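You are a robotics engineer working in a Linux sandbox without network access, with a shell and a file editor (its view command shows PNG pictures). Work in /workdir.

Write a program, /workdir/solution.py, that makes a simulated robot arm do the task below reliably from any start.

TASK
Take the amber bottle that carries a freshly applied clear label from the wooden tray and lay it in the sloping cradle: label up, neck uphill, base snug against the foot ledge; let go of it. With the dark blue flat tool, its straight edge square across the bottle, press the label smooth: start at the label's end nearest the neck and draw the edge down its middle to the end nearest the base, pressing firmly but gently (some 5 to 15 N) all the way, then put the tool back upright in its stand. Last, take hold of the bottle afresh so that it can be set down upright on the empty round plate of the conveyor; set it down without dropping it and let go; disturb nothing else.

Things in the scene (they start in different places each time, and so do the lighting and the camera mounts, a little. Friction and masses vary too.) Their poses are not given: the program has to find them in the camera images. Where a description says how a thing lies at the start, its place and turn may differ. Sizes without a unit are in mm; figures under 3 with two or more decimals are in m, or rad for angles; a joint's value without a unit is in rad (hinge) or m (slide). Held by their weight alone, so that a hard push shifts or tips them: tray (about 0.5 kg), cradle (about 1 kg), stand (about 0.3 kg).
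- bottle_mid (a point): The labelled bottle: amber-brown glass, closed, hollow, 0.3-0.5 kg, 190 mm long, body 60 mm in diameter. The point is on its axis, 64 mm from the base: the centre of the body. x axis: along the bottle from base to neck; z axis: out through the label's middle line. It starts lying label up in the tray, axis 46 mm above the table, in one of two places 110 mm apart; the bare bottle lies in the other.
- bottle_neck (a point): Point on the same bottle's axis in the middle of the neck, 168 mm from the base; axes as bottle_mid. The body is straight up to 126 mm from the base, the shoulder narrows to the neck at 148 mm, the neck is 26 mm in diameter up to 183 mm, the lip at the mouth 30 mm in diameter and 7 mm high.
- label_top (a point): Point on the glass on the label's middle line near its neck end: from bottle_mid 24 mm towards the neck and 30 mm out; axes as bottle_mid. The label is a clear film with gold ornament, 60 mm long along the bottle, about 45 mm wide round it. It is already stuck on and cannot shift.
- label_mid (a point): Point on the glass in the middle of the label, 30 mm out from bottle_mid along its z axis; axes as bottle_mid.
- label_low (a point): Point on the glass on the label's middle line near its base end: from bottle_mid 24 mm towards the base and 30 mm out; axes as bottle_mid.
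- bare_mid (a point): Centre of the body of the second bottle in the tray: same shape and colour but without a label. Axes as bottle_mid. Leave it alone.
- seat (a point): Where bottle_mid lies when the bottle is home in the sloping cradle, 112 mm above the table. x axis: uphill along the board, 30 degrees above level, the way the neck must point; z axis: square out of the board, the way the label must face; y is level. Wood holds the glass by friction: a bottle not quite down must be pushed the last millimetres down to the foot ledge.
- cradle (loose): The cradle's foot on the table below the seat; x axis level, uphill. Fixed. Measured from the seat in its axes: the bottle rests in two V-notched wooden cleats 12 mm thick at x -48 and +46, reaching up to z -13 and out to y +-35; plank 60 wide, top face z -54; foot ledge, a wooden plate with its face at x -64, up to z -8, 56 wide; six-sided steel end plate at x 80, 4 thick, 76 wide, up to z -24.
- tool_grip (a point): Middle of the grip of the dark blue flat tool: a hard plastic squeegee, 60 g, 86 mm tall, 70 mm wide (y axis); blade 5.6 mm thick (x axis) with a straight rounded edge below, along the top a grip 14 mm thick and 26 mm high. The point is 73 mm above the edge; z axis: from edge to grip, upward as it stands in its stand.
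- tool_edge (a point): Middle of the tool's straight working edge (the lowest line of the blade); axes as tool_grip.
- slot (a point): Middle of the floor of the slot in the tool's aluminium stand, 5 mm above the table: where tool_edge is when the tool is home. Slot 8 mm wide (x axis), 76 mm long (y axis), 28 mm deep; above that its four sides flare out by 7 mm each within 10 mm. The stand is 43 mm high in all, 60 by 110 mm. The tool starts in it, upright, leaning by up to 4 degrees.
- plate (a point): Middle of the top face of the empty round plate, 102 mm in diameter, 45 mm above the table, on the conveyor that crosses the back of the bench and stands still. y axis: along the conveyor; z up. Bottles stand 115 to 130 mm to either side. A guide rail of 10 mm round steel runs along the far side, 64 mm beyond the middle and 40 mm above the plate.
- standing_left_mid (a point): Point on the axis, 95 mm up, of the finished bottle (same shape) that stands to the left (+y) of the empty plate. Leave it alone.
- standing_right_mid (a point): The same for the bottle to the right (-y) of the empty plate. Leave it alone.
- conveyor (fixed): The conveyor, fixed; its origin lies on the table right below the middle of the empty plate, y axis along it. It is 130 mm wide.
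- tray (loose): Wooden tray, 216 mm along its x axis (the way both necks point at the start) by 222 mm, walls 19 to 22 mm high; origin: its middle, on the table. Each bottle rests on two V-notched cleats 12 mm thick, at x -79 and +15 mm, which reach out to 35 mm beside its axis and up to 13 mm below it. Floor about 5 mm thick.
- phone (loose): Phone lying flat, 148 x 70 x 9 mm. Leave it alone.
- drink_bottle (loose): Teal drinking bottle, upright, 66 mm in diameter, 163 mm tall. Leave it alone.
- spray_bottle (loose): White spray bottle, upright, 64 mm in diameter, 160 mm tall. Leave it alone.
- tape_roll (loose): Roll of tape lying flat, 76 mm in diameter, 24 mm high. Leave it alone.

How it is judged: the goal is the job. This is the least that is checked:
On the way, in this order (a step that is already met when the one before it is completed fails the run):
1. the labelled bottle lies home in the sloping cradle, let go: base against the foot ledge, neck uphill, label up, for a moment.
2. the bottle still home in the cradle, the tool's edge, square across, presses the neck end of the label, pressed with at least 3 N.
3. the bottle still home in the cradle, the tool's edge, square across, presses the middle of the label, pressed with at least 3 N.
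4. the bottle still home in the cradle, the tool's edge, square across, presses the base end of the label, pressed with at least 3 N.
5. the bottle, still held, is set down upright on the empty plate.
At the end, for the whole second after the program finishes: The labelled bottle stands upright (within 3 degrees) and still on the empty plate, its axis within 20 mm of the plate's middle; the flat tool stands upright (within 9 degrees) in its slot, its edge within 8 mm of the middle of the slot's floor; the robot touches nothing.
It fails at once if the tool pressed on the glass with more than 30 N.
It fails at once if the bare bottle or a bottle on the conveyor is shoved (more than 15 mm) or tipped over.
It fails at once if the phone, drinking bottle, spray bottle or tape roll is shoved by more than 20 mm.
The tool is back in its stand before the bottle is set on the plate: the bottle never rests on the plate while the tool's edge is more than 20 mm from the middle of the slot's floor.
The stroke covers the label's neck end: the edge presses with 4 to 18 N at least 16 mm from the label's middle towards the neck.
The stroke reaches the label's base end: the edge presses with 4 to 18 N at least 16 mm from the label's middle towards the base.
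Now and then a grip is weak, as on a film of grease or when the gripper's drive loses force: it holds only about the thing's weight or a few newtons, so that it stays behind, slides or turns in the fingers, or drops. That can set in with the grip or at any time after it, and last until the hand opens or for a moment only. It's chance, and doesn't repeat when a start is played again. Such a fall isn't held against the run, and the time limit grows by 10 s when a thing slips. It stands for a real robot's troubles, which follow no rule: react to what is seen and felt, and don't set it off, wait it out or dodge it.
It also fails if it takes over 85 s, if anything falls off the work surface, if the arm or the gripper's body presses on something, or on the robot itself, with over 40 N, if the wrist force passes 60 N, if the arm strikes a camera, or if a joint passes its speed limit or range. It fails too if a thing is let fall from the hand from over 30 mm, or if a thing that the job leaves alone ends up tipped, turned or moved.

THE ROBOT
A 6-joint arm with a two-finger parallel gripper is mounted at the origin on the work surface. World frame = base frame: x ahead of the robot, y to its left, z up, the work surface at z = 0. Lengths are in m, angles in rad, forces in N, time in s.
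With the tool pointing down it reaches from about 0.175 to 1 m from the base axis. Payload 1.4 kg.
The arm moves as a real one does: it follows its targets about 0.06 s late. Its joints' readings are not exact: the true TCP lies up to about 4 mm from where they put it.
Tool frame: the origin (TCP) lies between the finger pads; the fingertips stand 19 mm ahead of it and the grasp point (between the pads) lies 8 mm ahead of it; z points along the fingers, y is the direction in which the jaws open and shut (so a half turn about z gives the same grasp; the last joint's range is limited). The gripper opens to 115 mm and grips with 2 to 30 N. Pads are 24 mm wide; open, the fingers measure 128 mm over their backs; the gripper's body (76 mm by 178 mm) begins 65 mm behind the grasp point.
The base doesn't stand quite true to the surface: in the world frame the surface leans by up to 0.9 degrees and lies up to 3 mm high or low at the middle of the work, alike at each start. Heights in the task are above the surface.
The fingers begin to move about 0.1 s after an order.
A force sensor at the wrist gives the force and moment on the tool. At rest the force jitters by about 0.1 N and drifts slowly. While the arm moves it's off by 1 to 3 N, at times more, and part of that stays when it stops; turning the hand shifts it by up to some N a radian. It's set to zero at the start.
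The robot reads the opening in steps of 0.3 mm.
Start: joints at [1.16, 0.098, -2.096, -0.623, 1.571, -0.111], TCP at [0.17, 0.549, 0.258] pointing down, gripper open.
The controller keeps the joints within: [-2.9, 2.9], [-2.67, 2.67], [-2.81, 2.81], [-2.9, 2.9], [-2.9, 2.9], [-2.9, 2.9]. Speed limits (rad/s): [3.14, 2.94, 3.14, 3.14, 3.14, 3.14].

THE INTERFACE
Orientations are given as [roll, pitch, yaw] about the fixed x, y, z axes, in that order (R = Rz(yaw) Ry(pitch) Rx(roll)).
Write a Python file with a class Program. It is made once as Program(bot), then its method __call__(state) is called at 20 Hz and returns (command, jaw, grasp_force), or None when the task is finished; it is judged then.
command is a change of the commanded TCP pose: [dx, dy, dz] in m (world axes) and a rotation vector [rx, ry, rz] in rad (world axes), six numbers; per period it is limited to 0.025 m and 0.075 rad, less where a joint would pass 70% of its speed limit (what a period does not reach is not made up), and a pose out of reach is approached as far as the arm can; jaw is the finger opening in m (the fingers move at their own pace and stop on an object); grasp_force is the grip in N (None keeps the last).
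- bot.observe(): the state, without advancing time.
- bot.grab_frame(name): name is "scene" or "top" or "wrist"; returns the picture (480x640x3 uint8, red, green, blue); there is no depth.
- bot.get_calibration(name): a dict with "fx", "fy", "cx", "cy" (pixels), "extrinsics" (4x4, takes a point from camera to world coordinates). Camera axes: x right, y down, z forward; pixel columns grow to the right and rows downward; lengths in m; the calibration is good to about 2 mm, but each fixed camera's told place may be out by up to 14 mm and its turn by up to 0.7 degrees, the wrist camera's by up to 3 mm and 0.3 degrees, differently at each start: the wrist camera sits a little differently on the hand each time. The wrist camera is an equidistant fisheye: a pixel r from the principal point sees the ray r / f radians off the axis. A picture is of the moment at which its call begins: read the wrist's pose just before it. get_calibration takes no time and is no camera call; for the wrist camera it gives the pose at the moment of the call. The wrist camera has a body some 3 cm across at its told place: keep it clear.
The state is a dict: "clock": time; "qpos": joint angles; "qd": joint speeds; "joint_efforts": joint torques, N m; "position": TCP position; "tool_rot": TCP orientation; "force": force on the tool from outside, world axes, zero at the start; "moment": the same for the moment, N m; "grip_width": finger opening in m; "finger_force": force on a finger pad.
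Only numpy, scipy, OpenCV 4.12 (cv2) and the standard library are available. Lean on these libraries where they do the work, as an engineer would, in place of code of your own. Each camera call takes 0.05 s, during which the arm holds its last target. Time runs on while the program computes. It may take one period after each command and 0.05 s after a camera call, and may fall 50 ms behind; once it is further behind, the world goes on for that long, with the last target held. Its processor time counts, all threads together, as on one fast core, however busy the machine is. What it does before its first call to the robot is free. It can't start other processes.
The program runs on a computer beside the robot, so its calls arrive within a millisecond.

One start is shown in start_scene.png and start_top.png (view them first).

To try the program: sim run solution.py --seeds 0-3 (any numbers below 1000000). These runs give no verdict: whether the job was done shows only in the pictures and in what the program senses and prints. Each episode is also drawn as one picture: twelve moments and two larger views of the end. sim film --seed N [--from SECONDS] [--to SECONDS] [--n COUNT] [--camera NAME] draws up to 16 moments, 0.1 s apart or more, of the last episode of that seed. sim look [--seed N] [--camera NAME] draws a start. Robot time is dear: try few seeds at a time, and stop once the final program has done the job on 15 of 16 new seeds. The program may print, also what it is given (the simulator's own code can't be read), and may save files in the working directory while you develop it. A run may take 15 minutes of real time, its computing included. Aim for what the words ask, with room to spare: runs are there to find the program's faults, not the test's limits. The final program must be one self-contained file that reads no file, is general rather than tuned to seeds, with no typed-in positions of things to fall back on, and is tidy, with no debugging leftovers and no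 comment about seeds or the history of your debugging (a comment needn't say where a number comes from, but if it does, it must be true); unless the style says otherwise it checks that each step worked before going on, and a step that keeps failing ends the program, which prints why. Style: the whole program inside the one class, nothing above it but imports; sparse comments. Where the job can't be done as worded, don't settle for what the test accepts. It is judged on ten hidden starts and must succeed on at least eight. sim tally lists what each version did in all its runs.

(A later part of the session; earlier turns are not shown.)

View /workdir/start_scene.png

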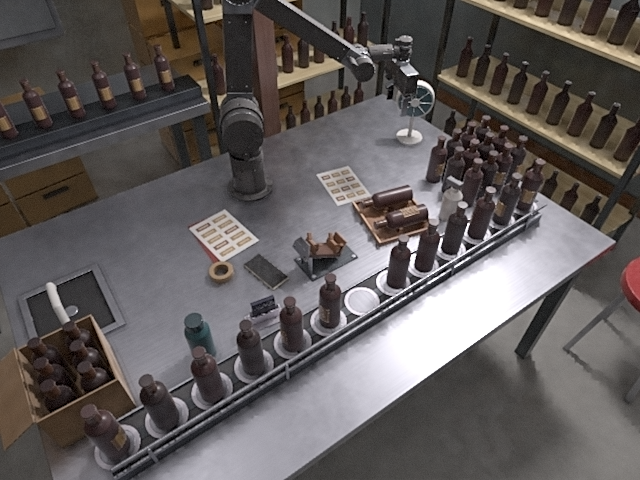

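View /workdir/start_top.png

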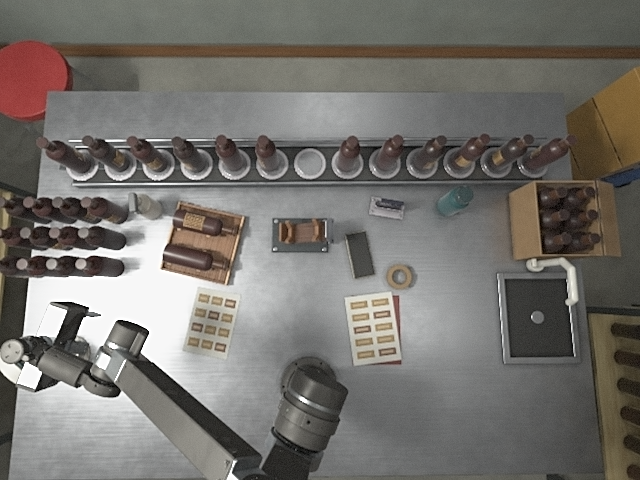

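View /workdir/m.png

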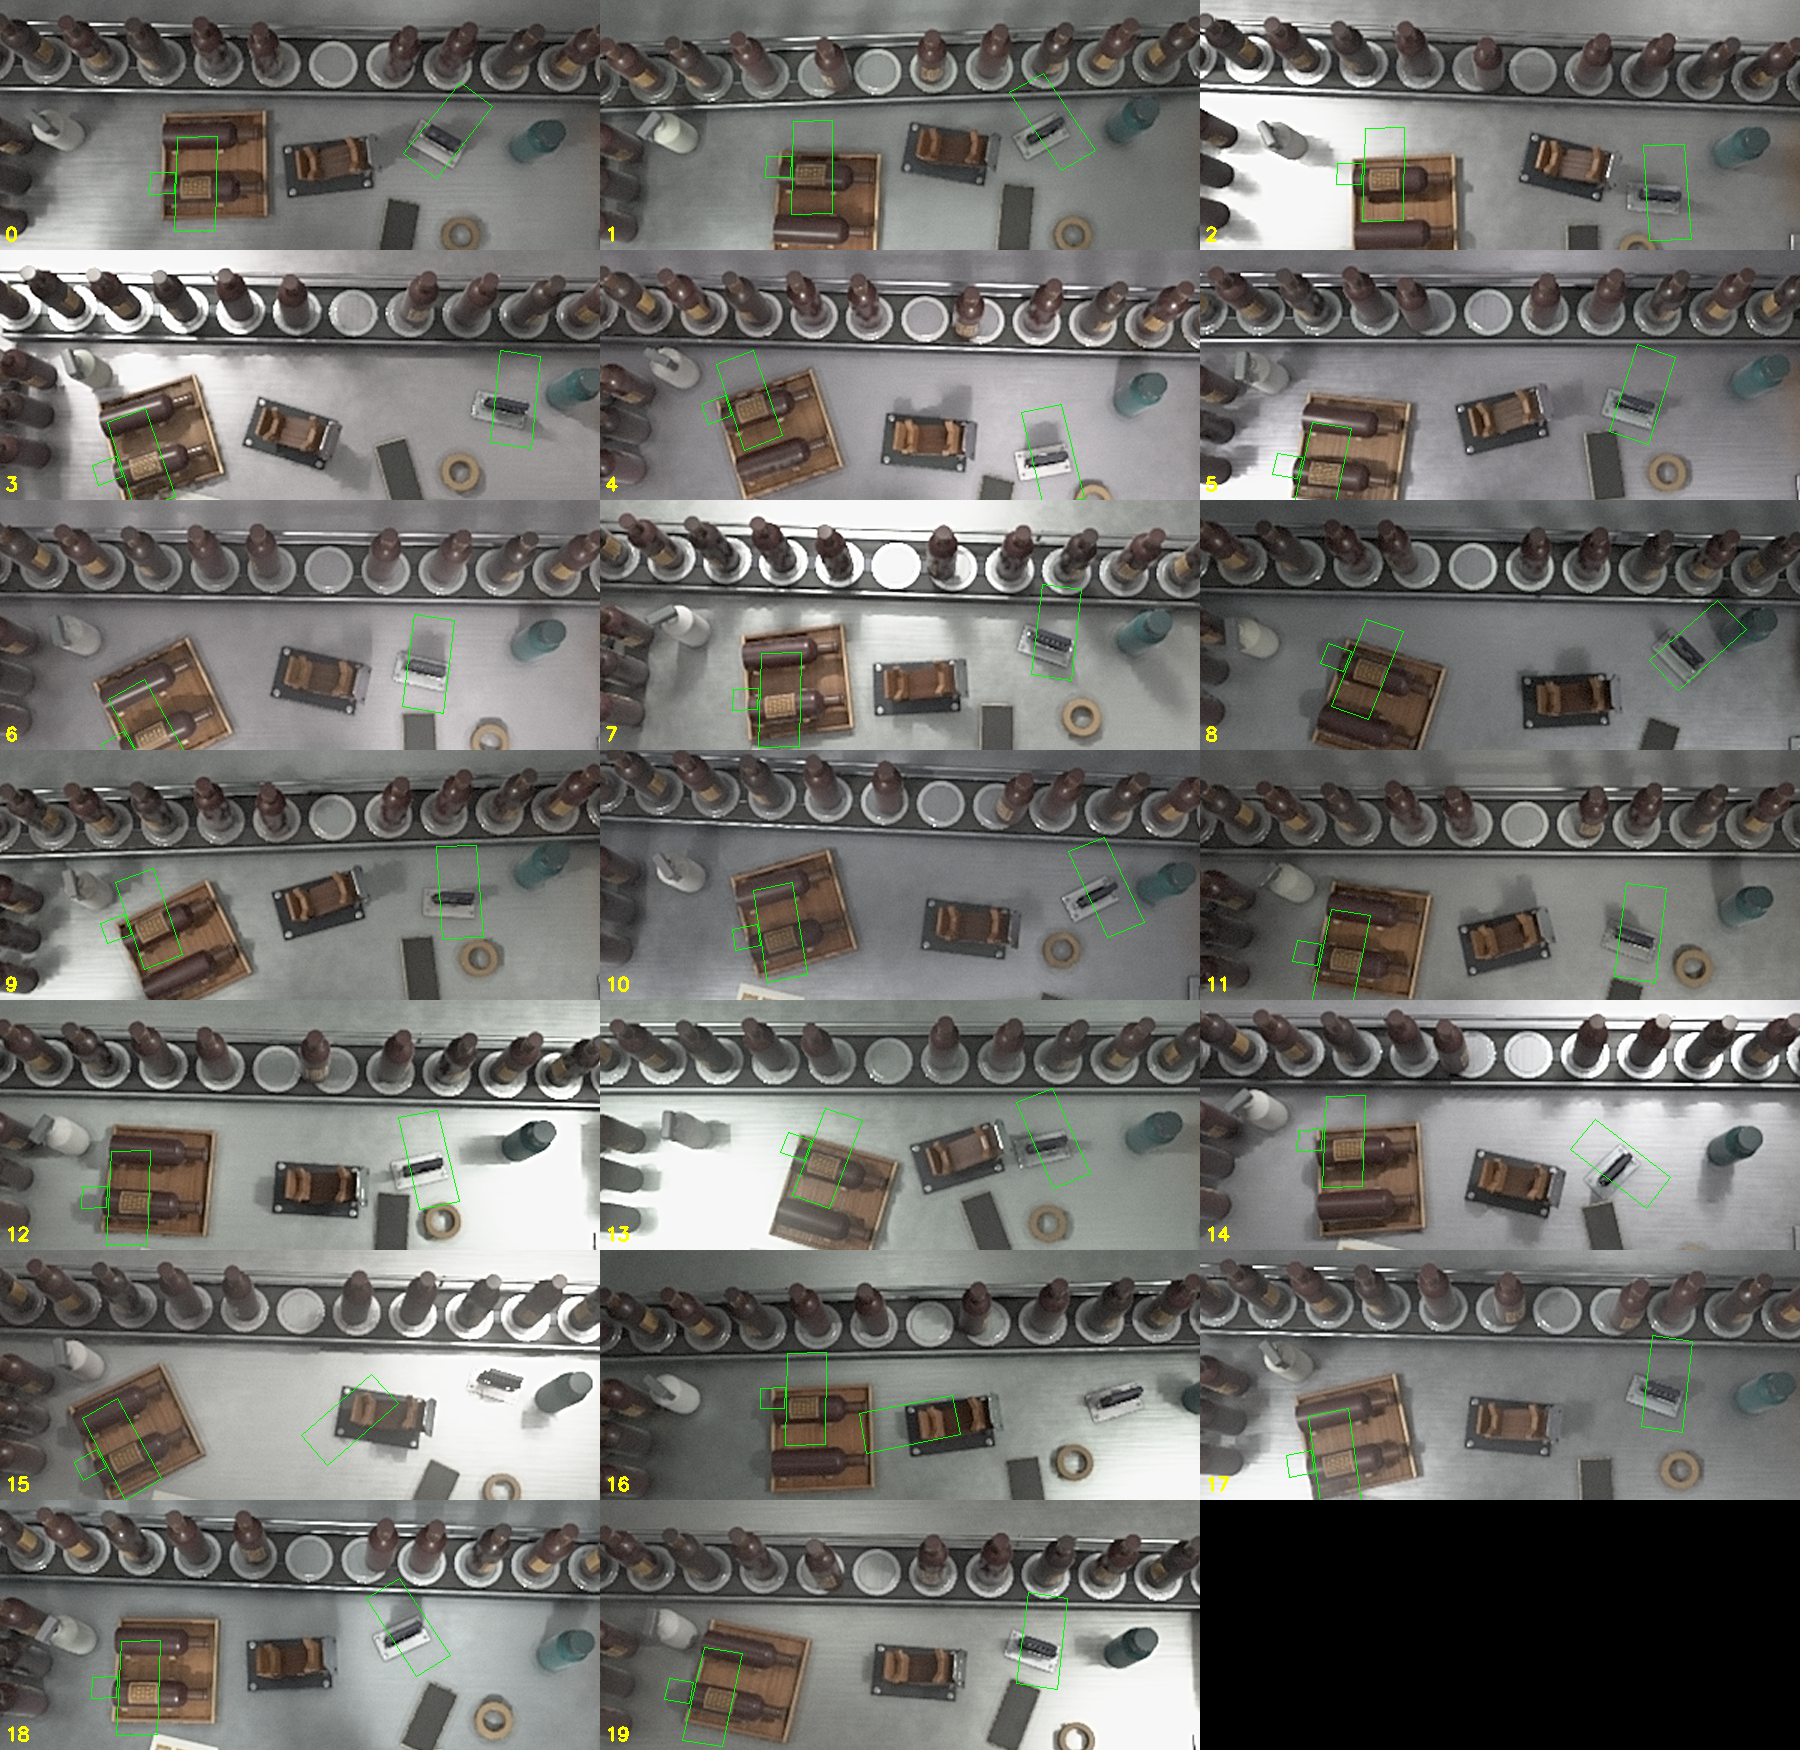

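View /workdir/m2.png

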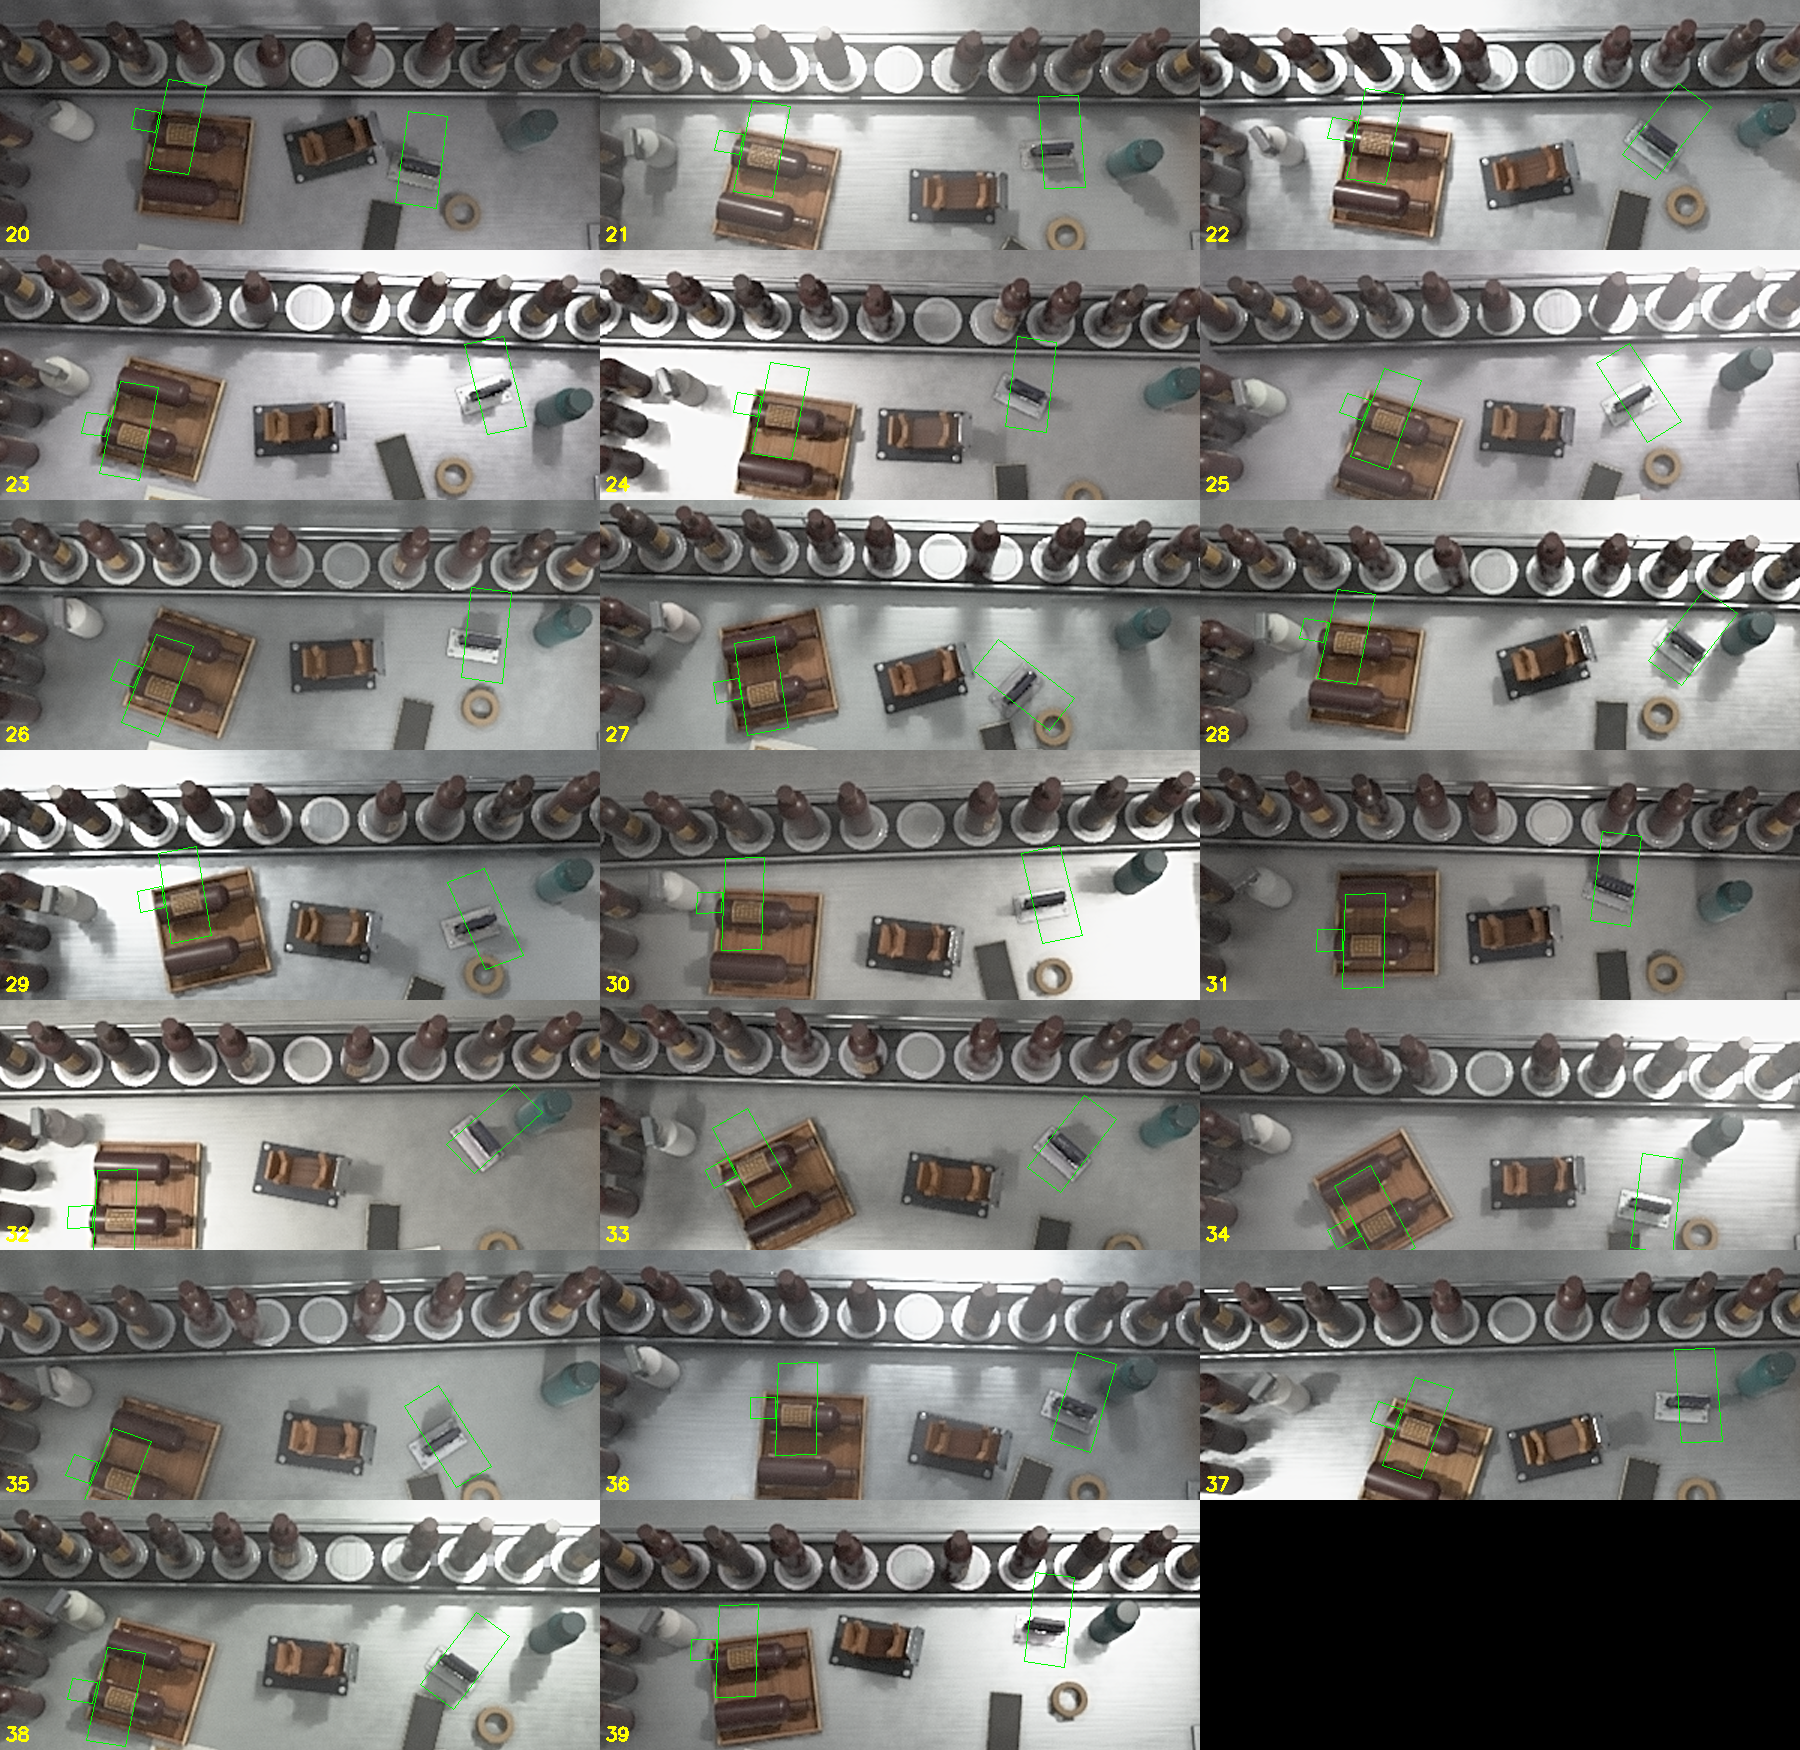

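```bash
cd /workdir; python3 - <<'E'
s=open('vis.py').read()
a=s.index("    # ---- geometry");b=s.index("    def build_models");c=s.index("    # ---- vision")
geometry=s[a:b]; vision=s[c:]
vision=vision.replace("def search(self, view, plane, reach, step, tests, angles):","def search(self, view, plane, reach, step, tests, angles, avoid=()):")
vision=vision.replace("for t in tests for r in t[1:]))","for t in tests for r in t[1:] if r))")
vision=vision.replace('''        def kernel(rect, turn):
''','''        inner = self.apply(plane, grid[size:-size, size:-size])[..., :2]
        barred = sum(np.linalg.norm(inner - centre[:2], axis=2) < radius for centre, radius in avoid)

        def kernel(rect, turn):
            if rect is None:
                return 0
''').replace("            score = 0\n","            score = np.zeros(inner.shape[:2]) - barred\n")
vision=vision.replace("np.clip(-yellow, 0, 0.3) / 0.25 - np.clip(np.abs(red), 0, 0.25) / 0.25 - light / 0.8","np.clip(np.minimum(red + 0.05, 0) - yellow, 0, 0.3) / 0.25 - light / 0.8")
vision=vision.replace("            return -np.clip(np.abs(red), 0, 0.3) / 0.15\n","            return 1 - np.clip(np.abs(red), 0, 0.3) / 0.15\n        if kind == \"teal\":\n            return np.clip(-red, 0, 0.3) / 0.3\n")
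vision=vision.replace("0.4 * weight * miss","0.25 * weight * miss")
head='''import cv2
import numpy as np
from itertools import product
from types import SimpleNamespace
from scipy.optimize import least_squares
from scipy.spatial.transform import Rotation


class Program:
    """Lays the labelled bottle in the cradle, smooths its label and stands it on the conveyor.

    The job is a generator that yields one command per period. Poses are 4x4 matrices."""

    PERIOD = 0.05
    SLOPE = np.pi / 6
    CRUISE = 0.27
    GRIP = 30.0
    PRESS = 9.5

    class Trouble(Exception):
        """A step went wrong and may be tried again."""

    def __init__(self, bot):
        self.bot = bot
        self.build_models()
        self.state = bot.observe()
        self.target = self.hand
        self.jaw = 0.09
        self.held_width = None
        self.job = self.run()

    def __call__(self, state):
        self.state = state
        try:
            return next(self.job), self.jaw, self.GRIP
        except StopIteration:
            print("Done.")
        except self.Trouble as why:
            print(f"Giving up: {why}")
        return None

'''
job='''    # ---- the job ----

    def run(self):
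        self.survey()
        yield from self.inspect_cradle()
        yield from self.inspect_bottle()
        yield from self.load_cradle()
        yield from self.inspect_tool()
        yield from self.smooth_label()
        yield from self.deliver()

    def survey(self):
        top = self.look("top")
        bench = lambda z: self.pose(0.44, 0, z)
        score, self.bottle = self.search(top, bench(0.07), (0.18, 0.45), 0.006, self.BOTTLE["tests"], range(0, 360, 10))
        self.bottle[2, 3] = 0.046
        score, self.cradle = self.search(top, bench(0.075), (0.18, 0.45), 0.006, self.CRADLE["tests"], range(-180, 0, 10))
        avoid = [(self.cradle[:3, 3], 0.11), (self.bottle[:3, 3], 0.2)]
        score, self.tool = self.search(top, bench(0.085), (0.14, 0.45), 0.004, self.TOOL["tests"], range(-90, 90, 10), avoid)
        score, self.plate = self.search(top, self.pose(0.65, 0, 0.045), (0.15, 0.35), 0.004, self.PLATE["tests"], [0])
        score, self.drink = self.search(top, bench(0.09), (0.2, 0.65), 0.005, [("teal", (-28, 28, -28, 28), None)], [0])

    def view_from_above(self, point, yaw, height):
        """Moves the wrist camera over a point and takes a picture."""
        goal = self.level(point, yaw, height) @ self.pose(-0.064, 0.011, roll=np.pi)
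        yield from self.fly(goal)
        return self.look()

    def inspect_cradle(self):
        view = yield from self.view_from_above(self.cradle[:3, 3], self.heading(self.cradle) + np.pi, 0.22)
        score, T = self.search(view, self.cradle, (0.04, 0.04), 0.002, self.CRADLE["tests"], range(-15, 16, 3))
        T, agree = self.fit([view], self.CRADLE, self.level(T[:3, 3], self.heading(T), 0.112), (8, 8, 3, 0.1, 0.1, 4), (16, 9, 5, 3))
        self.seat = T @ self.pose(pitch=-self.SLOPE)

    def inspect_bottle(self):
        view = yield from self.view_from_above(self.bottle[:3, 3], self.heading(self.bottle) + np.pi, 0.2)
        score, T = self.search(view, self.bottle @ self.pose(z=0.02), (0.04, 0.04), 0.002, self.BOTTLE["tests"], range(-15, 16, 3))
        self.bottle, agree = self.fit([view], self.BOTTLE, T @ self.pose(z=-0.02), (8, 8, 3, 6, 0.3, 4), (16, 9, 5, 3))

    def take(self, thing, grasp, opening, width):
        goal = thing @ grasp
        self.jaw = opening
        yield from self.move(goal @ self.pose(z=-0.06), goal, speed=0.2)
        yield from self.close(width)

    def load_cradle(self):
        grasp = self.pose(0.018, roll=np.pi, yaw=np.pi)
        upright = self.level(self.bottle[:3, 3], self.heading(self.bottle))
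        yield from self.take(upright, grasp, 0.085, 0.06)
        held = np.linalg.inv(self.hand) @ self.bottle
        held, agree = self.in_hand(self.BOTTLE, held, (3, 3, 3, 5, 1, 0.3))
        yield from self.move(self.pose(z=0.02) @ self.target, speed=0.1)
        held, agree = self.in_hand(self.BOTTLE, held, (3, 3, 3, 5, 1, 0.3))
        at = lambda x, z: self.seat @ self.pose(x, 0, z) @ np.linalg.inv(held)
        yield from self.move(self.raised(self.target, 0.15), at(0.03, 0.06), at(0.007, 0.007), speed=0.3)
        self.in_hand(self.BOTTLE, held, (3, 3, 3, 5, 1, 0.3))
        yield from self.tare()
        axes = self.seat[:3, :3]
        yield from self.feel(axes, (0, 0, -0.012), (None, 0, None), lambda f: f[2] > 2, 0.016)
        yield from self.feel(axes, (-0.01, 0, 0), (None, 0, 1.5), lambda f: f[0] > 4, 0.016)
        for _ in range(8):
            yield from self.comply(axes, (0, 0, 0), (4.5, 0, 4))
        self.bottle = self.hand @ held
        yield from self.release(0.085)
        yield from self.move(self.target @ self.pose(z=-0.05), self.seat @ self.pose(0.06, 0.011, 0.1) @ self.pose(roll=np.pi, yaw=np.pi))
        view = self.look()
        self.bottle, agree = self.fit([view], self.BOTTLE, self.bottle, (3, 3, 3, 5, 0.3, 1))
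        view = yield from self.view_from_above(self.bottle[:3, 3], self.heading(self.bottle) + np.pi, 0.24)
        self.bottle, agree = self.fit([view], self.BOTTLE, self.bottle, (3, 3, 3, 5, 0.3, 1))

    def inspect_tool(self):
        rough = self.tool
        view = yield from self.view_from_above(rough[:3, 3], self.heading(rough) + np.pi / 2, 0.22)
        score, T = self.search(view, rough, (0.04, 0.04), 0.002, self.TOOL["tests"], range(-21, 22, 3))
        self.tool, agree = self.fit([view], self.TOOL, self.level(T[:3, 3], self.heading(T), 0.078), (6, 6, 3, 0.3, 2, 4))
        self.slot, agree = self.fit([view], self.STAND, self.level(self.tool[:3, 3], self.heading(self.tool), 0.005), (4, 3, 2, 0.1, 0.1, 2), (9, 5, 3))
        self.drink[:2, 3] += self.tool[:2, 3] - rough[:2, 3]

    def smooth_label(self):
        home = self.level(self.slot[:3, 3], self.heading(self.slot), 0.078)
        grasp = self.pose(z=0.005, roll=np.pi, yaw=np.pi / 2)
        yield from self.take(home, grasp, 0.04, 0.014)
        home_hand = self.hand
        held = np.linalg.inv(grasp)
        self.in_hand(self.TOOL, held, (2, 3, 3, 2, 0.3, 0.3))
        yield from self.move(self.pose(z=0.05) @ self.target, speed=0.15)
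        self.in_hand(self.TOOL, held, (2, 3, 3, 2, 0.3, 0.3))
        bottle = self.level(self.bottle[:3, 3], self.heading(self.seat)) @ self.pose(pitch=-self.SLOPE)
        at = lambda x, z: bottle @ self.pose(x, 0, 0.103 + z) @ grasp
        yield from self.move(self.raised(self.target, 0.3), self.raised(at(0.027, 0.04), 0.3), at(0.027, 0.04), at(0.027, 0.008))
        self.in_hand(self.TOOL, held, (2, 3, 3, 2, 0.3, 0.3))
        self.fit([self.look()], self.BOTTLE, self.bottle, (3, 3, 3, 5, 0.3, 1))
        yield from self.tare()
        axes = bottle[:3, :3]
        yield from self.feel(axes, (0, 0, -0.008), (None,) * 3, lambda f: f[2] > 2, 0.018)
        for _ in range(12):
            yield from self.comply(axes, (0, 0, 0), (None, None, self.PRESS))
        for _ in range(55):
            yield from self.comply(axes, (-0.02, 0, 0), (None, None, self.PRESS))
        for _ in range(3):
            yield from self.comply(axes, (0, 0, 0), (None, None, self.PRESS))
        yield from self.move(at(-0.028, 0.03), speed=0.1)
        self.in_hand(self.TOOL, held, (2, 3, 3, 2, 0.3, 0.3))
        yield from self.move(self.raised(self.target, 0.3), self.raised(home_hand, 0.3), self.pose(z=0.046) @ home_hand)
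        self.in_hand(self.TOOL, held, (2, 3, 3, 2, 0.3, 0.3))
        yield from self.tare()
        yield from self.move(self.pose(z=0.005) @ home_hand, speed=0.06)
        yield from self.feel(home[:3, :3], (0, 0, -0.01), (None,) * 3, lambda f: f[2] > 2, 0.012)
        yield from self.release(0.04)
        yield from self.move(self.target @ self.pose(z=-0.06))
        yield from self.inspect_tool()

    def deliver(self):
        view = yield from self.view_from_above(self.plate[:3, 3] - (0.06, 0, 0), np.pi / 4, 0.29)
        score, T = self.search(view, self.plate, (0.04, 0.04), 0.002, self.PLATE["tests"][:4], [0])
        self.plate, agree = self.fit([view], self.PLATE, T, (8, 8, 3, 0.1, 0.1, 0.01), (16, 9, 5, 3))
        self.jaw = 0.085
        view = yield from self.view_from_above(self.bottle[:3, 3], self.heading(self.bottle) + np.pi, 0.24)
        self.bottle, agree = self.fit([view], self.BOTTLE, self.bottle, (3, 3, 3, 5, 0.3, 1))
        bottle = self.level(self.bottle[:3, 3], self.heading(self.bottle)) @ self.pose(pitch=-self.SLOPE)
        grasp = self.pose(0.02, pitch=self.SLOPE) @ self.pose(roll=np.pi, yaw=np.pi)
        yield from self.take(bottle, grasp, 0.085, 0.06)
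        held = np.linalg.inv(self.hand) @ self.bottle
        held, agree = self.in_hand(self.BOTTLE, held, (3, 3, 3, 5, 1, 0.3))
        yield from self.move(self.pose(*(bottle[:3, :3] @ (0.006, 0, 0.02))) @ self.target, speed=0.1)
        held, agree = self.in_hand(self.BOTTLE, held, (3, 3, 3, 5, 1, 0.3))
        roll = Rotation.from_matrix((grasp @ held)[:3, :3]).as_euler("xyz")[0]
        at = lambda z: self.level(self.plate[:3, 3], np.pi) @ self.pose(z=0.064 + z, pitch=-np.pi / 2) @ self.pose(roll=roll) @ np.linalg.inv(held)
        yield from self.move(self.raised(self.target, 0.24), self.pose(-0.12) @ at(0.14), at(0.14), at(0.01), speed=0.25)
        self.in_hand(self.BOTTLE, held, (3, 3, 3, 5, 1, 0.3))
        yield from self.tare()
        yield from self.feel(np.eye(3), (0, 0, -0.012), (None,) * 3, lambda f: f[2] > 3, 0.02)
        for _ in range(8):
            yield from self.comply(np.eye(3), (0, 0, 0), (0, 0, 6))
        self.bottle = self.hand @ held
        yield from self.release(0.09)
        yield from self.move(self.pose(0.015, 0, 0.01) @ self.target, self.pose(0.015, 0, 0.14) @ self.target, speed=0.2)
        self.fit([self.look()], self.BOTTLE, self.bottle, (3, 3, 3, 5, 1, 1))

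    # ---- motion ----

    @property
    def hand(self):
        return self.pose(*self.state["position"], *self.state["tool_rot"])

    def step(self, target):
        turn = Rotation.from_matrix(target[:3, :3] @ self.target[:3, :3].T).as_rotvec()
        command = np.r_[target[:3, 3] - self.target[:3, 3], turn]
        self.target = target
        yield command
        if self.held_width and self.state["grip_width"] < self.held_width - 0.004:
            self.held_width = None
            raise self.Trouble("it slid out of the fingers")
        if np.linalg.norm(self.state["force"]) > 25:
            raise self.Trouble("the hand ran into something")

    def move(self, *poses, speed=0.4):
        """Passes through the poses with rounded corners and comes to rest at the last."""
        knots = np.array([self.coordinates(T) for T in (self.target, *poses)])
        legs = np.diff(knots, axis=0)
        times = np.maximum(np.linalg.norm(legs[:, :3], axis=1) / speed, np.linalg.norm(legs[:, 3:], axis=1) / 1.3)
        times = np.r_[0, np.cumsum(times + 1e-6)]
        window = np.hanning(9)[1:-1]
        ticks = np.arange(-5, times[-1] / self.PERIOD + 7) * self.PERIOD
        path = np.stack([np.convolve(np.interp(ticks, times, c), window / window.sum(), "valid") for c in knots.T], 1)
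        for point in path:
            yield from self.step(self.from_coordinates(point))
        yield from self.settle()

    def fly(self, goal):
        """Moves to the goal over the top of everything on the bench."""
        if np.linalg.norm((goal - self.target)[:2, 3]) < 0.08:
            yield from self.move(goal)
        else:
            yield from self.move(self.raised(self.target, 0.23), self.raised(goal, 0.23), goal)

    def settle(self):
        for _ in range(8):
            yield from self.step(self.target)
            if np.abs(self.state["qd"]).max() < 0.02:
                break

    def tare(self):
        forces = []
        for _ in range(3):
            yield from self.step(self.target)
            forces.append(self.state["force"])
        self.zero = np.mean(forces, axis=0)

    def comply(self, axes, velocity, wanted):
        """One period at a velocity, giving way along the axes for which a force is wanted."""
        force = (self.state["force"] - self.zero) @ axes
        give = [0 if w is None else np.clip(4e-5 * (f - w), -4e-4, 4e-4) for f, w in zip(force, wanted)]
        yield from self.step(self.pose(*(axes @ (np.multiply(velocity, self.PERIOD) + give))) @ self.target)
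        return (self.state["force"] - self.zero) @ axes

    def feel(self, axes, velocity, wanted, arrived, reach):
        for _ in range(int(reach / np.linalg.norm(velocity) / self.PERIOD)):
            if arrived((yield from self.comply(axes, velocity, wanted))):
                return
        raise self.Trouble("no contact where one was expected")

    def close(self, width):
        self.jaw = 0.0
        widths = []
        while len(widths) < 6 or (np.ptp(widths[-3:]) > 0.0004 and len(widths) < 40):
            yield from self.step(self.target)
            widths.append(self.state["grip_width"])
        if abs(widths[-1] - width) > 0.004:
            raise self.Trouble(f"the fingers closed to {1000 * widths[-1]:.0f} mm, not {1000 * width:.0f}")
        self.held_width = widths[-1]

    def release(self, opening):
        self.held_width, self.jaw = None, opening
        for _ in range(30):
            yield from self.step(self.target)
            if self.state["grip_width"] > opening - 0.005:
                break

'''
geometry+='''    def level(self, point, yaw, z=None):
        return self.pose(point[0], point[1], point[2] if z is None else z, yaw=yaw)

    def raised(self, T, z):
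        return self.pose(z=max(0.0, z - T[2, 3])) @ T

    def coordinates(self, T):
        """Place, lean and turn of the hand. Paths straight in these never wind up the last joint."""
        back = -T[:3, 2]
        lean = np.array([-back[1], back[0], 0]) / np.sinc(np.arccos(np.clip(back[2], -1, 1)) / np.pi)
        return np.r_[T[:3, 3], lean[:2], self.heading(Rotation.from_rotvec(-lean).as_matrix() @ T[:3, :3])]

    def from_coordinates(self, c):
        T = self.pose(*c[:3], roll=np.pi, yaw=c[5])
        T[:3, :3] = Rotation.from_rotvec([c[3], c[4], 0]).as_matrix() @ T[:3, :3]
        return T

'''
models=s[b:c].replace("np.linspace(-0.75, 0.75, 9)","np.linspace(-0.8, 0.8, 9)")
models=models.replace('''        self.CRADLE = dict(parts=[(p, "wood") for p in wood] + [(self.box((74, 82), (-38, 38), (-70, -24)), None)])
''','''        parts = [(p, "wood") for p in wood] + [(self.box((74, 82), (-38, 38), (-70, -24)), None)]
        self.CRADLE = dict(parts=[(self.apply(self.pose(pitch=-self.SLOPE), p), kind) for p, kind in parts])
''').replace('("blue", (-6, 6, -32, -12), (-6, 6, -58, -44))]','("blue", (-6, 6, -32, -12), (-6, 6, -58, -44)),\n            ("plain", (-16, 16, -36, 36), None)]')
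vision=vision.replace("    # ---- vision ----\n\n",'''    # ---- vision ----

    def look(self, camera="wrist"):
        self.state = self.bot.observe()
        cal = self.bot.get_calibration(camera)
        return self.develop(self.bot.grab_frame(camera), cal, camera == "wrist")

    def in_hand(self, model, held, spread):
        view = self.look()
        T, agree = self.fit([view], model, self.hand @ held, spread)
        return np.linalg.inv(self.hand) @ T, agree

''')
open('solution.py','w').write(head+job+geometry+models+vision)
E
cat > devtail.py <<'E'


import pickle, time, os, sys
Base = Program
class Program(Base):
    def __init__(s, bot):
        s.log=[]; s.fits=[]; s.views=[]; s.tag=time.time_ns(); s.out=[]
        super().__init__(bot)
    def say(s,*a): s.out.append(' '.join(map(str,a)))
    def d(s,T): return np.r_[T[:3,3]*1000,Rotation.from_matrix(T[:3,:3]).as_euler('xyz',degrees=True)].round(1).tolist()
    def stack(s):
        g=s.job; n=[]
        while g is not None and g.gi_frame: n.append('%s:%d'%(g.gi_code.co_name,g.gi_frame.f_lineno)); g=g.gi_yieldfrom
        return n
    def __call__(s, st):
        try: r=super().__call__(st)
        except Exception:
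            import traceback; traceback.print_exc(file=sys.stdout); r=None
        s.log.append(dict(st,target=s.target,stack=s.stack(),zero=getattr(s,'zero',np.zeros(3)),jaw=s.jaw))
        if r is None or (st['clock']>84 and len(s.log)%20==0):
            pickle.dump(dict(log=s.log,fits=s.fits,views=s.views,out=s.out),open('data/r_%d.pkl'%s.tag,'wb'))
            if r is None: print('tag',s.tag)
        elif hasattr(s,'inject'): r=s.inject(st,r)
        return r
    def look(s,camera='wrist'):
        v=super().look(camera); v.n=len(s.views); s.views.append((v.image,v.cal,v.fisheye,s.state)); return v
    def search(s,view,*a,**k):
        r=super().search(view,*a,**k); s.say('%.1f'%s.state['clock'],'search',view.n,round(r[0],2),s.d(r[1])); return r
    def fit(s,views,model,T0,*a,**k):
        r=super().fit(views,model,T0,*a,**k)
        name=[n for n,m in vars(s).items() if m is model]; name=name[0] if name else '?'
        s.fits.append((name,[v.n for v in views],T0,r[0],r[1],s.state['clock'],model))
        s.say('%.1f'%s.state['clock'],sys._getframe(1).f_code.co_name,name,views[0].n,s.d(r[0]),'d',s.d(np.linalg.inv(T0)@r[0]),'q',round(r[1],2)); return r
E
cat > go.sh <<'E'
#!/bin/bash
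cat solution.py devtail.py $2 > dev.py; sim run dev.py --seeds $1
E
chmod +x go.sh
cat > show.py <<'E'
import sys,glob,pickle,importlib.util,cv2,numpy as np
from mont import mont
from solution import Program
from scipy.spatial.transform import Rotation
np.set_printoptions(suppress=True,linewidth=200,precision=1)
P=Program.__new__(Program);P.build_models()
def load(t): return pickle.load(open(sorted(glob.glob('data/r_*%s.pkl'%t))[-1],'rb'))
def desc(T): return np.r_[T[:3,3]*1000,Rotation.from_matrix(T[:3,:3]).as_euler('xyz',degrees=True)].round(1)
def draw(im,v,model,T,k=1):
    e=P.edges(v,model,T,3)
    if e is None: return
    px=P.project(v,P.apply(T,e.points))*k+(k-1)/2
    for p,w,o in zip(px,e.weight,e.offset): cv2.circle(im,tuple(np.int32(p.round())),1,(0,255,0) if w>.4 and abs(o)<2.5 else (255,0,0),-1)
def pics(D,sel=None,cols=4,k=1):
    I=[]
    for n,(im,cal,fe,st) in enumerate(D['views']):
        if sel and n not in sel: continue
        v=P.develop(im,cal,fe); im=cv2.resize(im,None,fx=k,fy=k,interpolation=cv2.INTER_CUBIC)
        for f in D['fits']:
            if n in f[1]: draw(im,v,f[6],f[3],k)
        cv2.putText(im,'%d %.1fs'%(n,st['clock']),(5,470*k),0,.7,(255,255,0),2); I.append(im)
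    mont(I,cols)
def trace(D,t0,t1,every=1):
    for l in D['log'][::every]:
        if t0<=l['clock']<=t1: print('%.2f'%l['clock'],l['position']*1000,(l['target'][:3,3]-l['position'])*1000,'F',l['force']-l['zero'],'M',l['moment']*100,'w %.1f ff %.1f'%(l['grip_width']*1000,l['finger_force']),' '.join(l['stack'][-4:-1]))
if __name__=='__main__':
    D=load(sys.argv[1] if len(sys.argv)>1 else '')
    if len(sys.argv)>2 and sys.argv[2]=='t': trace(D,float(sys.argv[3]),float(sys.argv[4]),int(sys.argv[5]) if len(sys.argv)>5 else 1)
    elif len(sys.argv)>2: pics(D,eval(sys.argv[2]),int(sys.argv[3]),int(sys.argv[4]))
    else: print('\n'.join(D['out'])); pics(D)
E
./go.sh 0; python3 show.py
```

View /workdir/m.png

```text
seed 0: ran (42.64 s, 0.14 s of it while the program computed)
  peaks (forces smoothed over 0.04 s; joint_speed as a share of its limit): {'wrist_N': 10.23, 'joint_speed': 0.69}
  printed:
    Done.
    tag 1799214094042004963
seed 0 drawn, picture: /workdir/pics/film_6_0.png
1 run
0.0 search 0 0.84 [428.0, 222.0, 70.0, 0.0, 0.0, -90.0]
0.0 search 0 0.9 [482.0, -30.0, 75.0, 0.0, 0.0, -80.0]
0.0 search 0 0.86 [524.0, -270.0, 85.0, 0.0, 0.0, -40.0]
0.0 search 0 0.87 [700.0, -54.0, 45.0, 0.0, 0.0, 0.0]
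0.0 search 0 0.75 [515.0, -445.0, 90.0, 0.0, 0.0, 0.0]
2.5 search 1 0.9 [476.2, -43.2, 75.0, 0.0, 0.0, -83.0]
2.5 inspect_cradle CRADLE 1 [476.4, -37.1, 112.6, -0.0, 0.0, -83.2] d [-6.1, 1.0, 0.6, -0.0, 0.0, -0.2] q 1.0
3.9 search 2 0.91 [426.0, 218.0, 66.0, 0.0, 0.0, -90.0]
3.9 inspect_bottle BOTTLE 2 [424.7, 219.7, 46.3, 0.5, -0.0, -88.7] d [-1.7, -1.3, 0.3, 0.5, -0.0, 1.3] q 0.98
5.8 in_hand BOTTLE 3 [424.7, 218.7, 47.0, -4.2, 0.1, -88.7] d [0.9, -0.0, 0.7, -4.7, 0.1, 0.0] q 0.9
6.6 in_hand BOTTLE 4 [423.8, 219.0, 67.1, -5.8, 0.2, -88.7] d [-0.4, -0.1, 1.1, -1.4, 0.1, 0.0] q 0.94
8.6 in_hand BOTTLE 5 [478.1, -39.4, 126.2, 1.4, -30.1, -83.4] d [0.3, 0.2, -0.1, 0.9, -0.1, 0.0] q 0.81
11.6 load_cradle BOTTLE 6 [474.0, -31.3, 115.5, 2.7, -30.0, -83.0] d [0.0, -1.6, 0.8, 2.7, 0.0, 0.2] q 0.72
12.6 load_cradle BOTTLE 7 [473.9, -33.0, 114.7, 3.9, -30.0, -82.7] d [1.1, -0.4, -1.5, 1.4, 0.0, 0.3] q 0.84
13.8 search 8 0.92 [524.7, -278.5, 85.0, 0.0, 0.0, -31.0]
13.8 inspect_tool TOOL 8 [524.0, -276.2, 78.1, -0.0, -0.0, -31.4] d [-1.7, 1.5, 0.1, -0.0, -0.0, -0.4] q 0.91
13.8 inspect_tool STAND 8 [523.3, -274.2, 4.8, 0.0, 0.0, -31.1] d [-1.7, 1.3, -0.2, 0.0, 0.0, 0.3] q 0.97
15.7 in_hand TOOL 9 [525.3, -273.5, 79.9, 0.4, -0.2, -31.1] d [0.6, 1.6, -0.5, 0.4, 0.0, -0.0] q 0.81
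16.6 in_hand TOOL 10 [523.2, -275.3, 127.4, -0.4, 0.1, -31.1] d [0.8, -1.0, -0.1, -0.4, -0.0, -0.0] q 0.71
18.7 in_hand TOOL 11 [472.0, -1.7, 228.6, 0.7, -30.0, -83.5] d [0.6, 0.6, -0.1, 0.1, -0.0, -0.0] q 0.46
18.7 smooth_label BOTTLE 12 [470.1, -31.0, 114.6, 6.6, -30.0, -82.6] d [-2.2, -3.4, 1.4, 2.7, -0.0, 0.0] q 0.59
23.9 in_hand TOOL 13 [463.5, 56.7, 217.5, 0.2, -30.0, -83.3] d [0.6, 0.1, -0.0, 0.0, -0.0, -0.0] q 0.52
26.0 in_hand TOOL 14 [525.3, -276.0, 130.6, -0.1, -0.6, -31.2] d [0.6, -0.7, -0.0, -0.2, -0.0, -0.0] q 0.69
29.7 search 15 0.92 [521.3, -276.9, 78.1, -0.0, -0.0, -31.4]
29.7 inspect_tool TOOL 15 [522.6, -275.0, 78.1, -0.0, 0.0, -31.1] d [0.1, 2.3, 0.1, -0.0, 0.0, 0.3] q 0.48
29.7 inspect_tool STAND 15 [524.8, -274.7, 4.8, 0.0, -0.0, -31.0] d [1.7, 1.4, -0.2, 0.0, -0.0, 0.1] q 0.98
31.0 search 16 0.96 [676.0, -52.0, 45.0, 0.0, 0.0, 0.0]
31.0 deliver PLATE 16 [685.8, -53.1, 46.1, -0.0, -0.0, -0.0] d [9.8, -1.1, 1.1, -0.0, -0.0, -0.0] q 1.0
32.2 deliver BOTTLE 17 [474.5, -33.9, 113.9, 5.0, -30.0, -82.4] d [0.4, 0.4, -1.2, 1.2, 0.0, 0.2] q 0.95
34.0 in_hand BOTTLE 18 [475.4, -33.9, 111.4, 7.7, -30.0, -82.5] d [-1.1, 0.7, -2.3, 2.7, -0.0, -0.0] q 0.89
34.8 in_hand BOTTLE 19 [474.8, -29.0, 129.9, 8.7, -29.9, -82.3] d [-0.2, 0.3, -0.3, 1.3, 0.1, 0.0] q 0.84
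38.3 in_hand BOTTLE 20 [685.9, -52.9, 121.3, 25.6, -89.9, 164.5] d [0.1, -0.1, -0.3, 1.4, 0.0, -0.0] q 0.72
41.3 deliver BOTTLE 21 [686.3, -53.4, 110.5, -71.6, -89.9, -97.6] d [-1.0, 0.6, 0.4, 2.0, -0.0, 0.1] q 0.92
```

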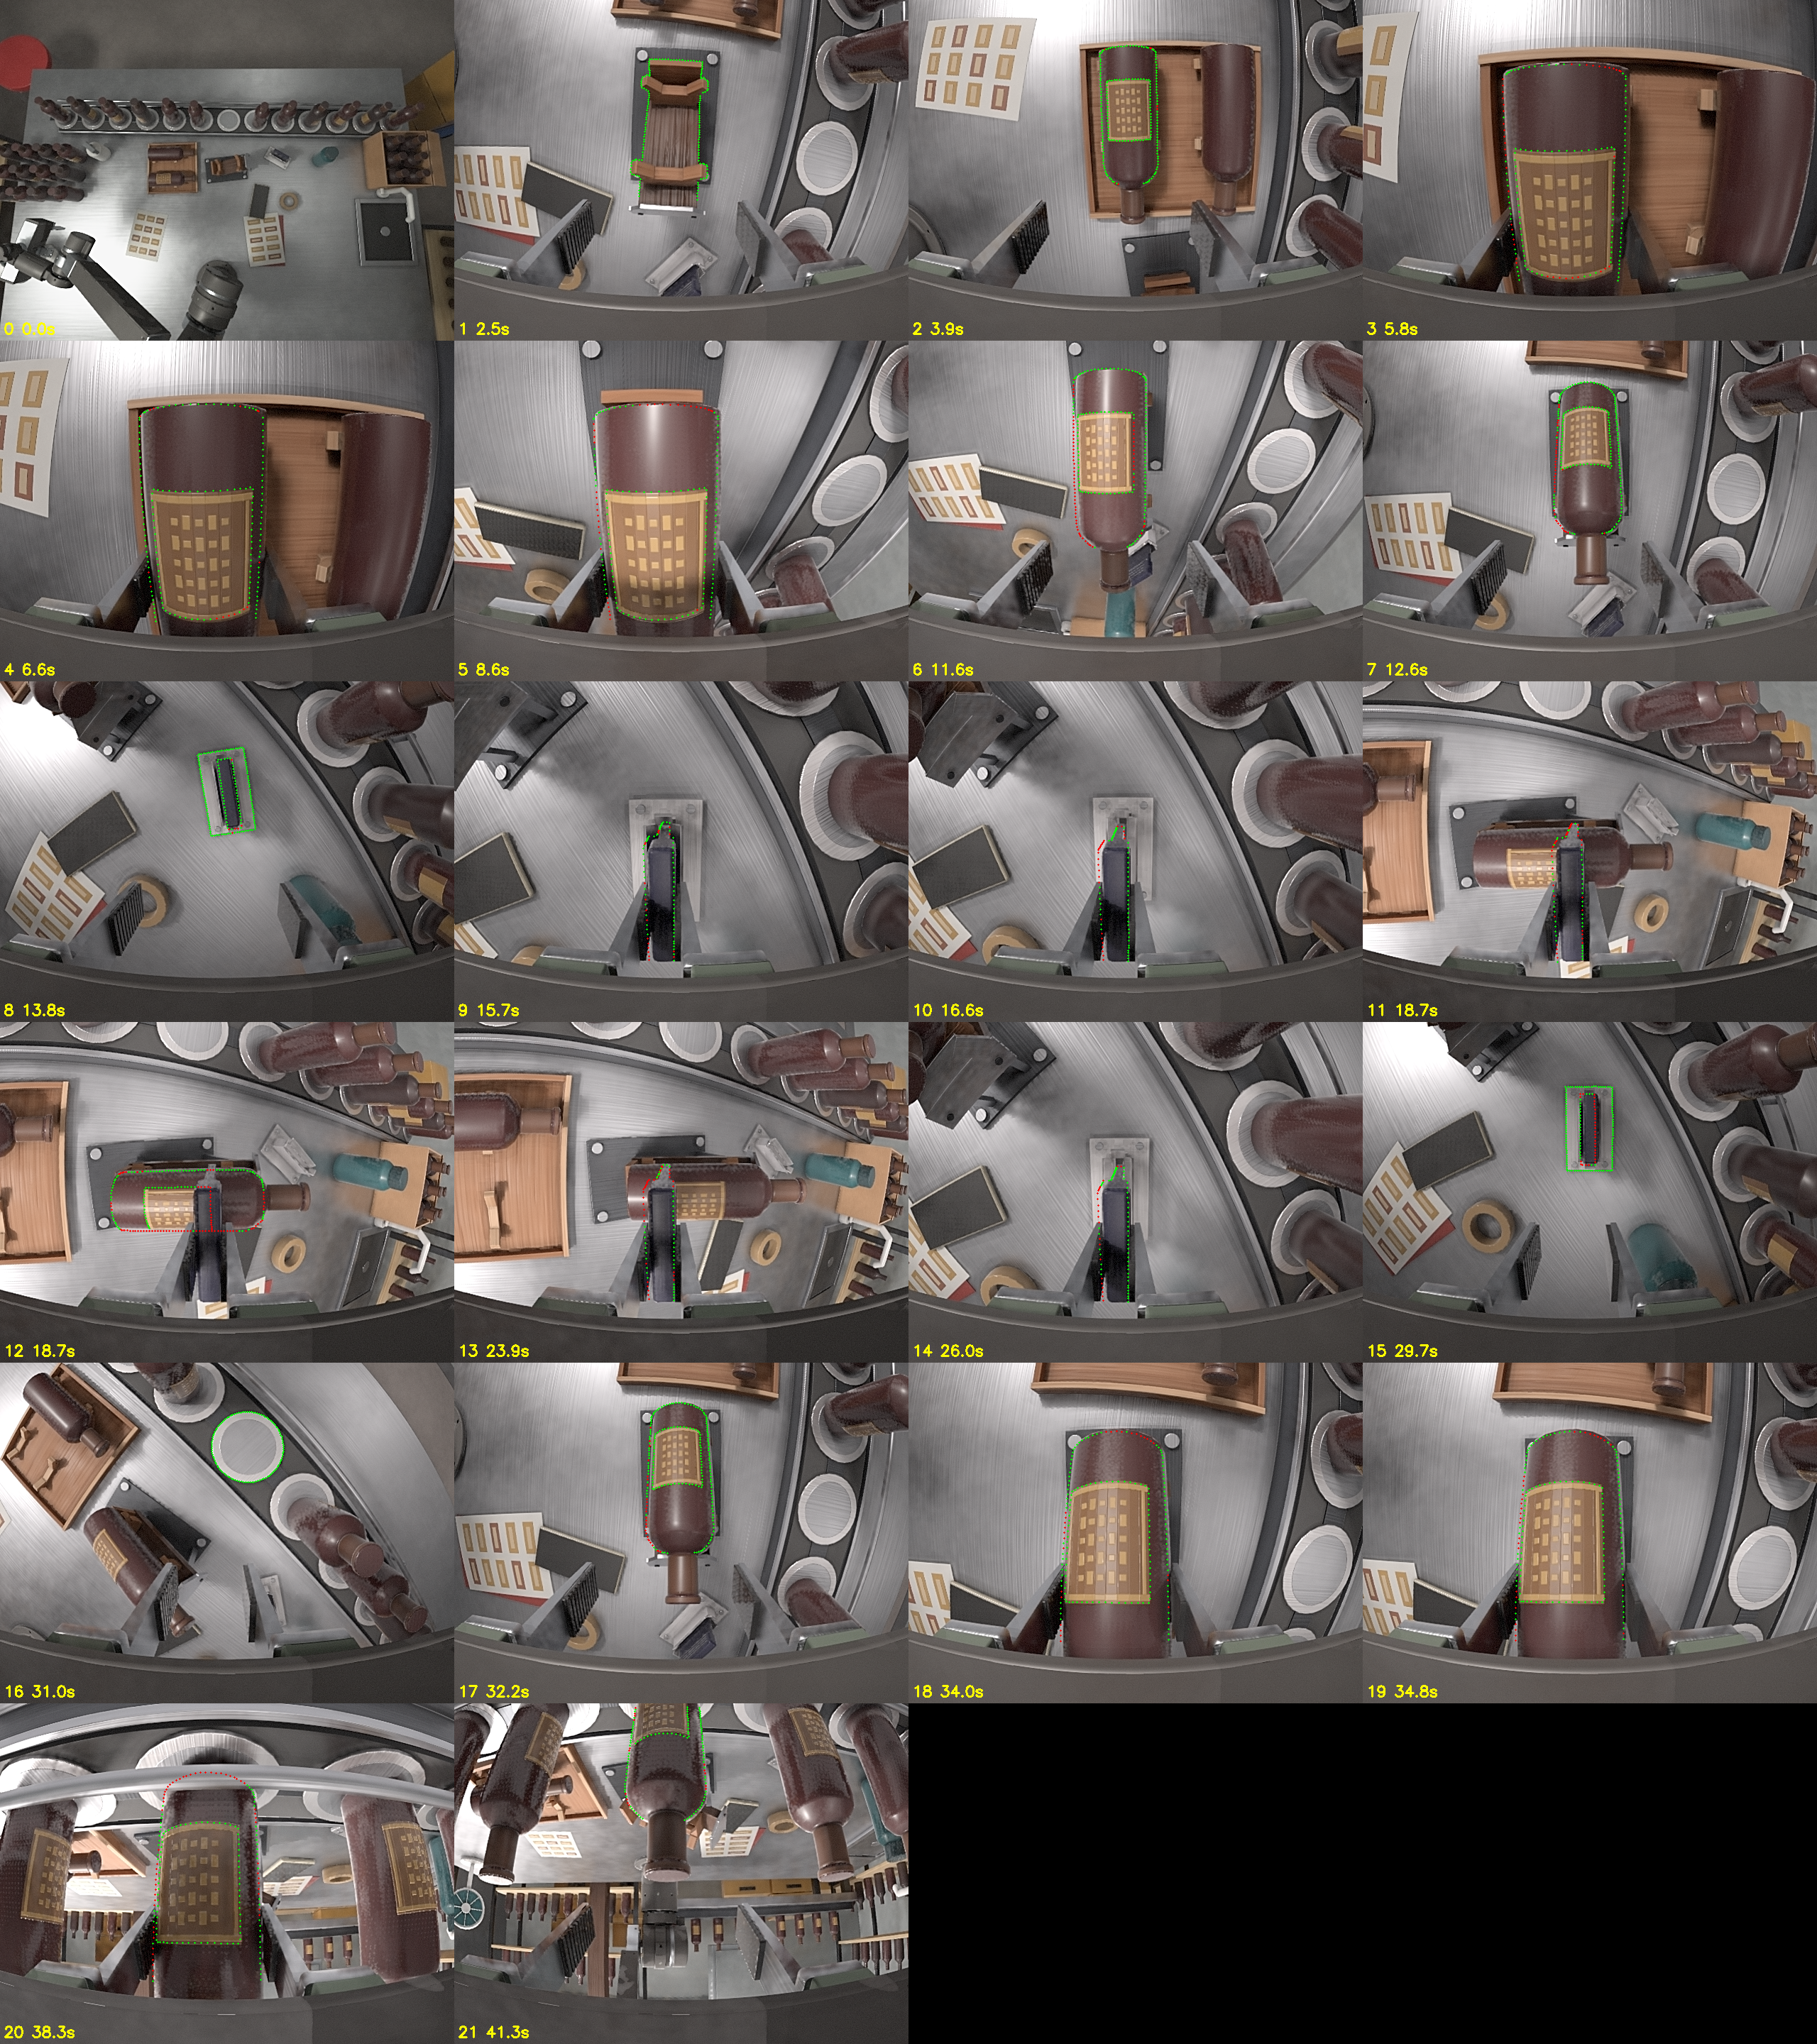

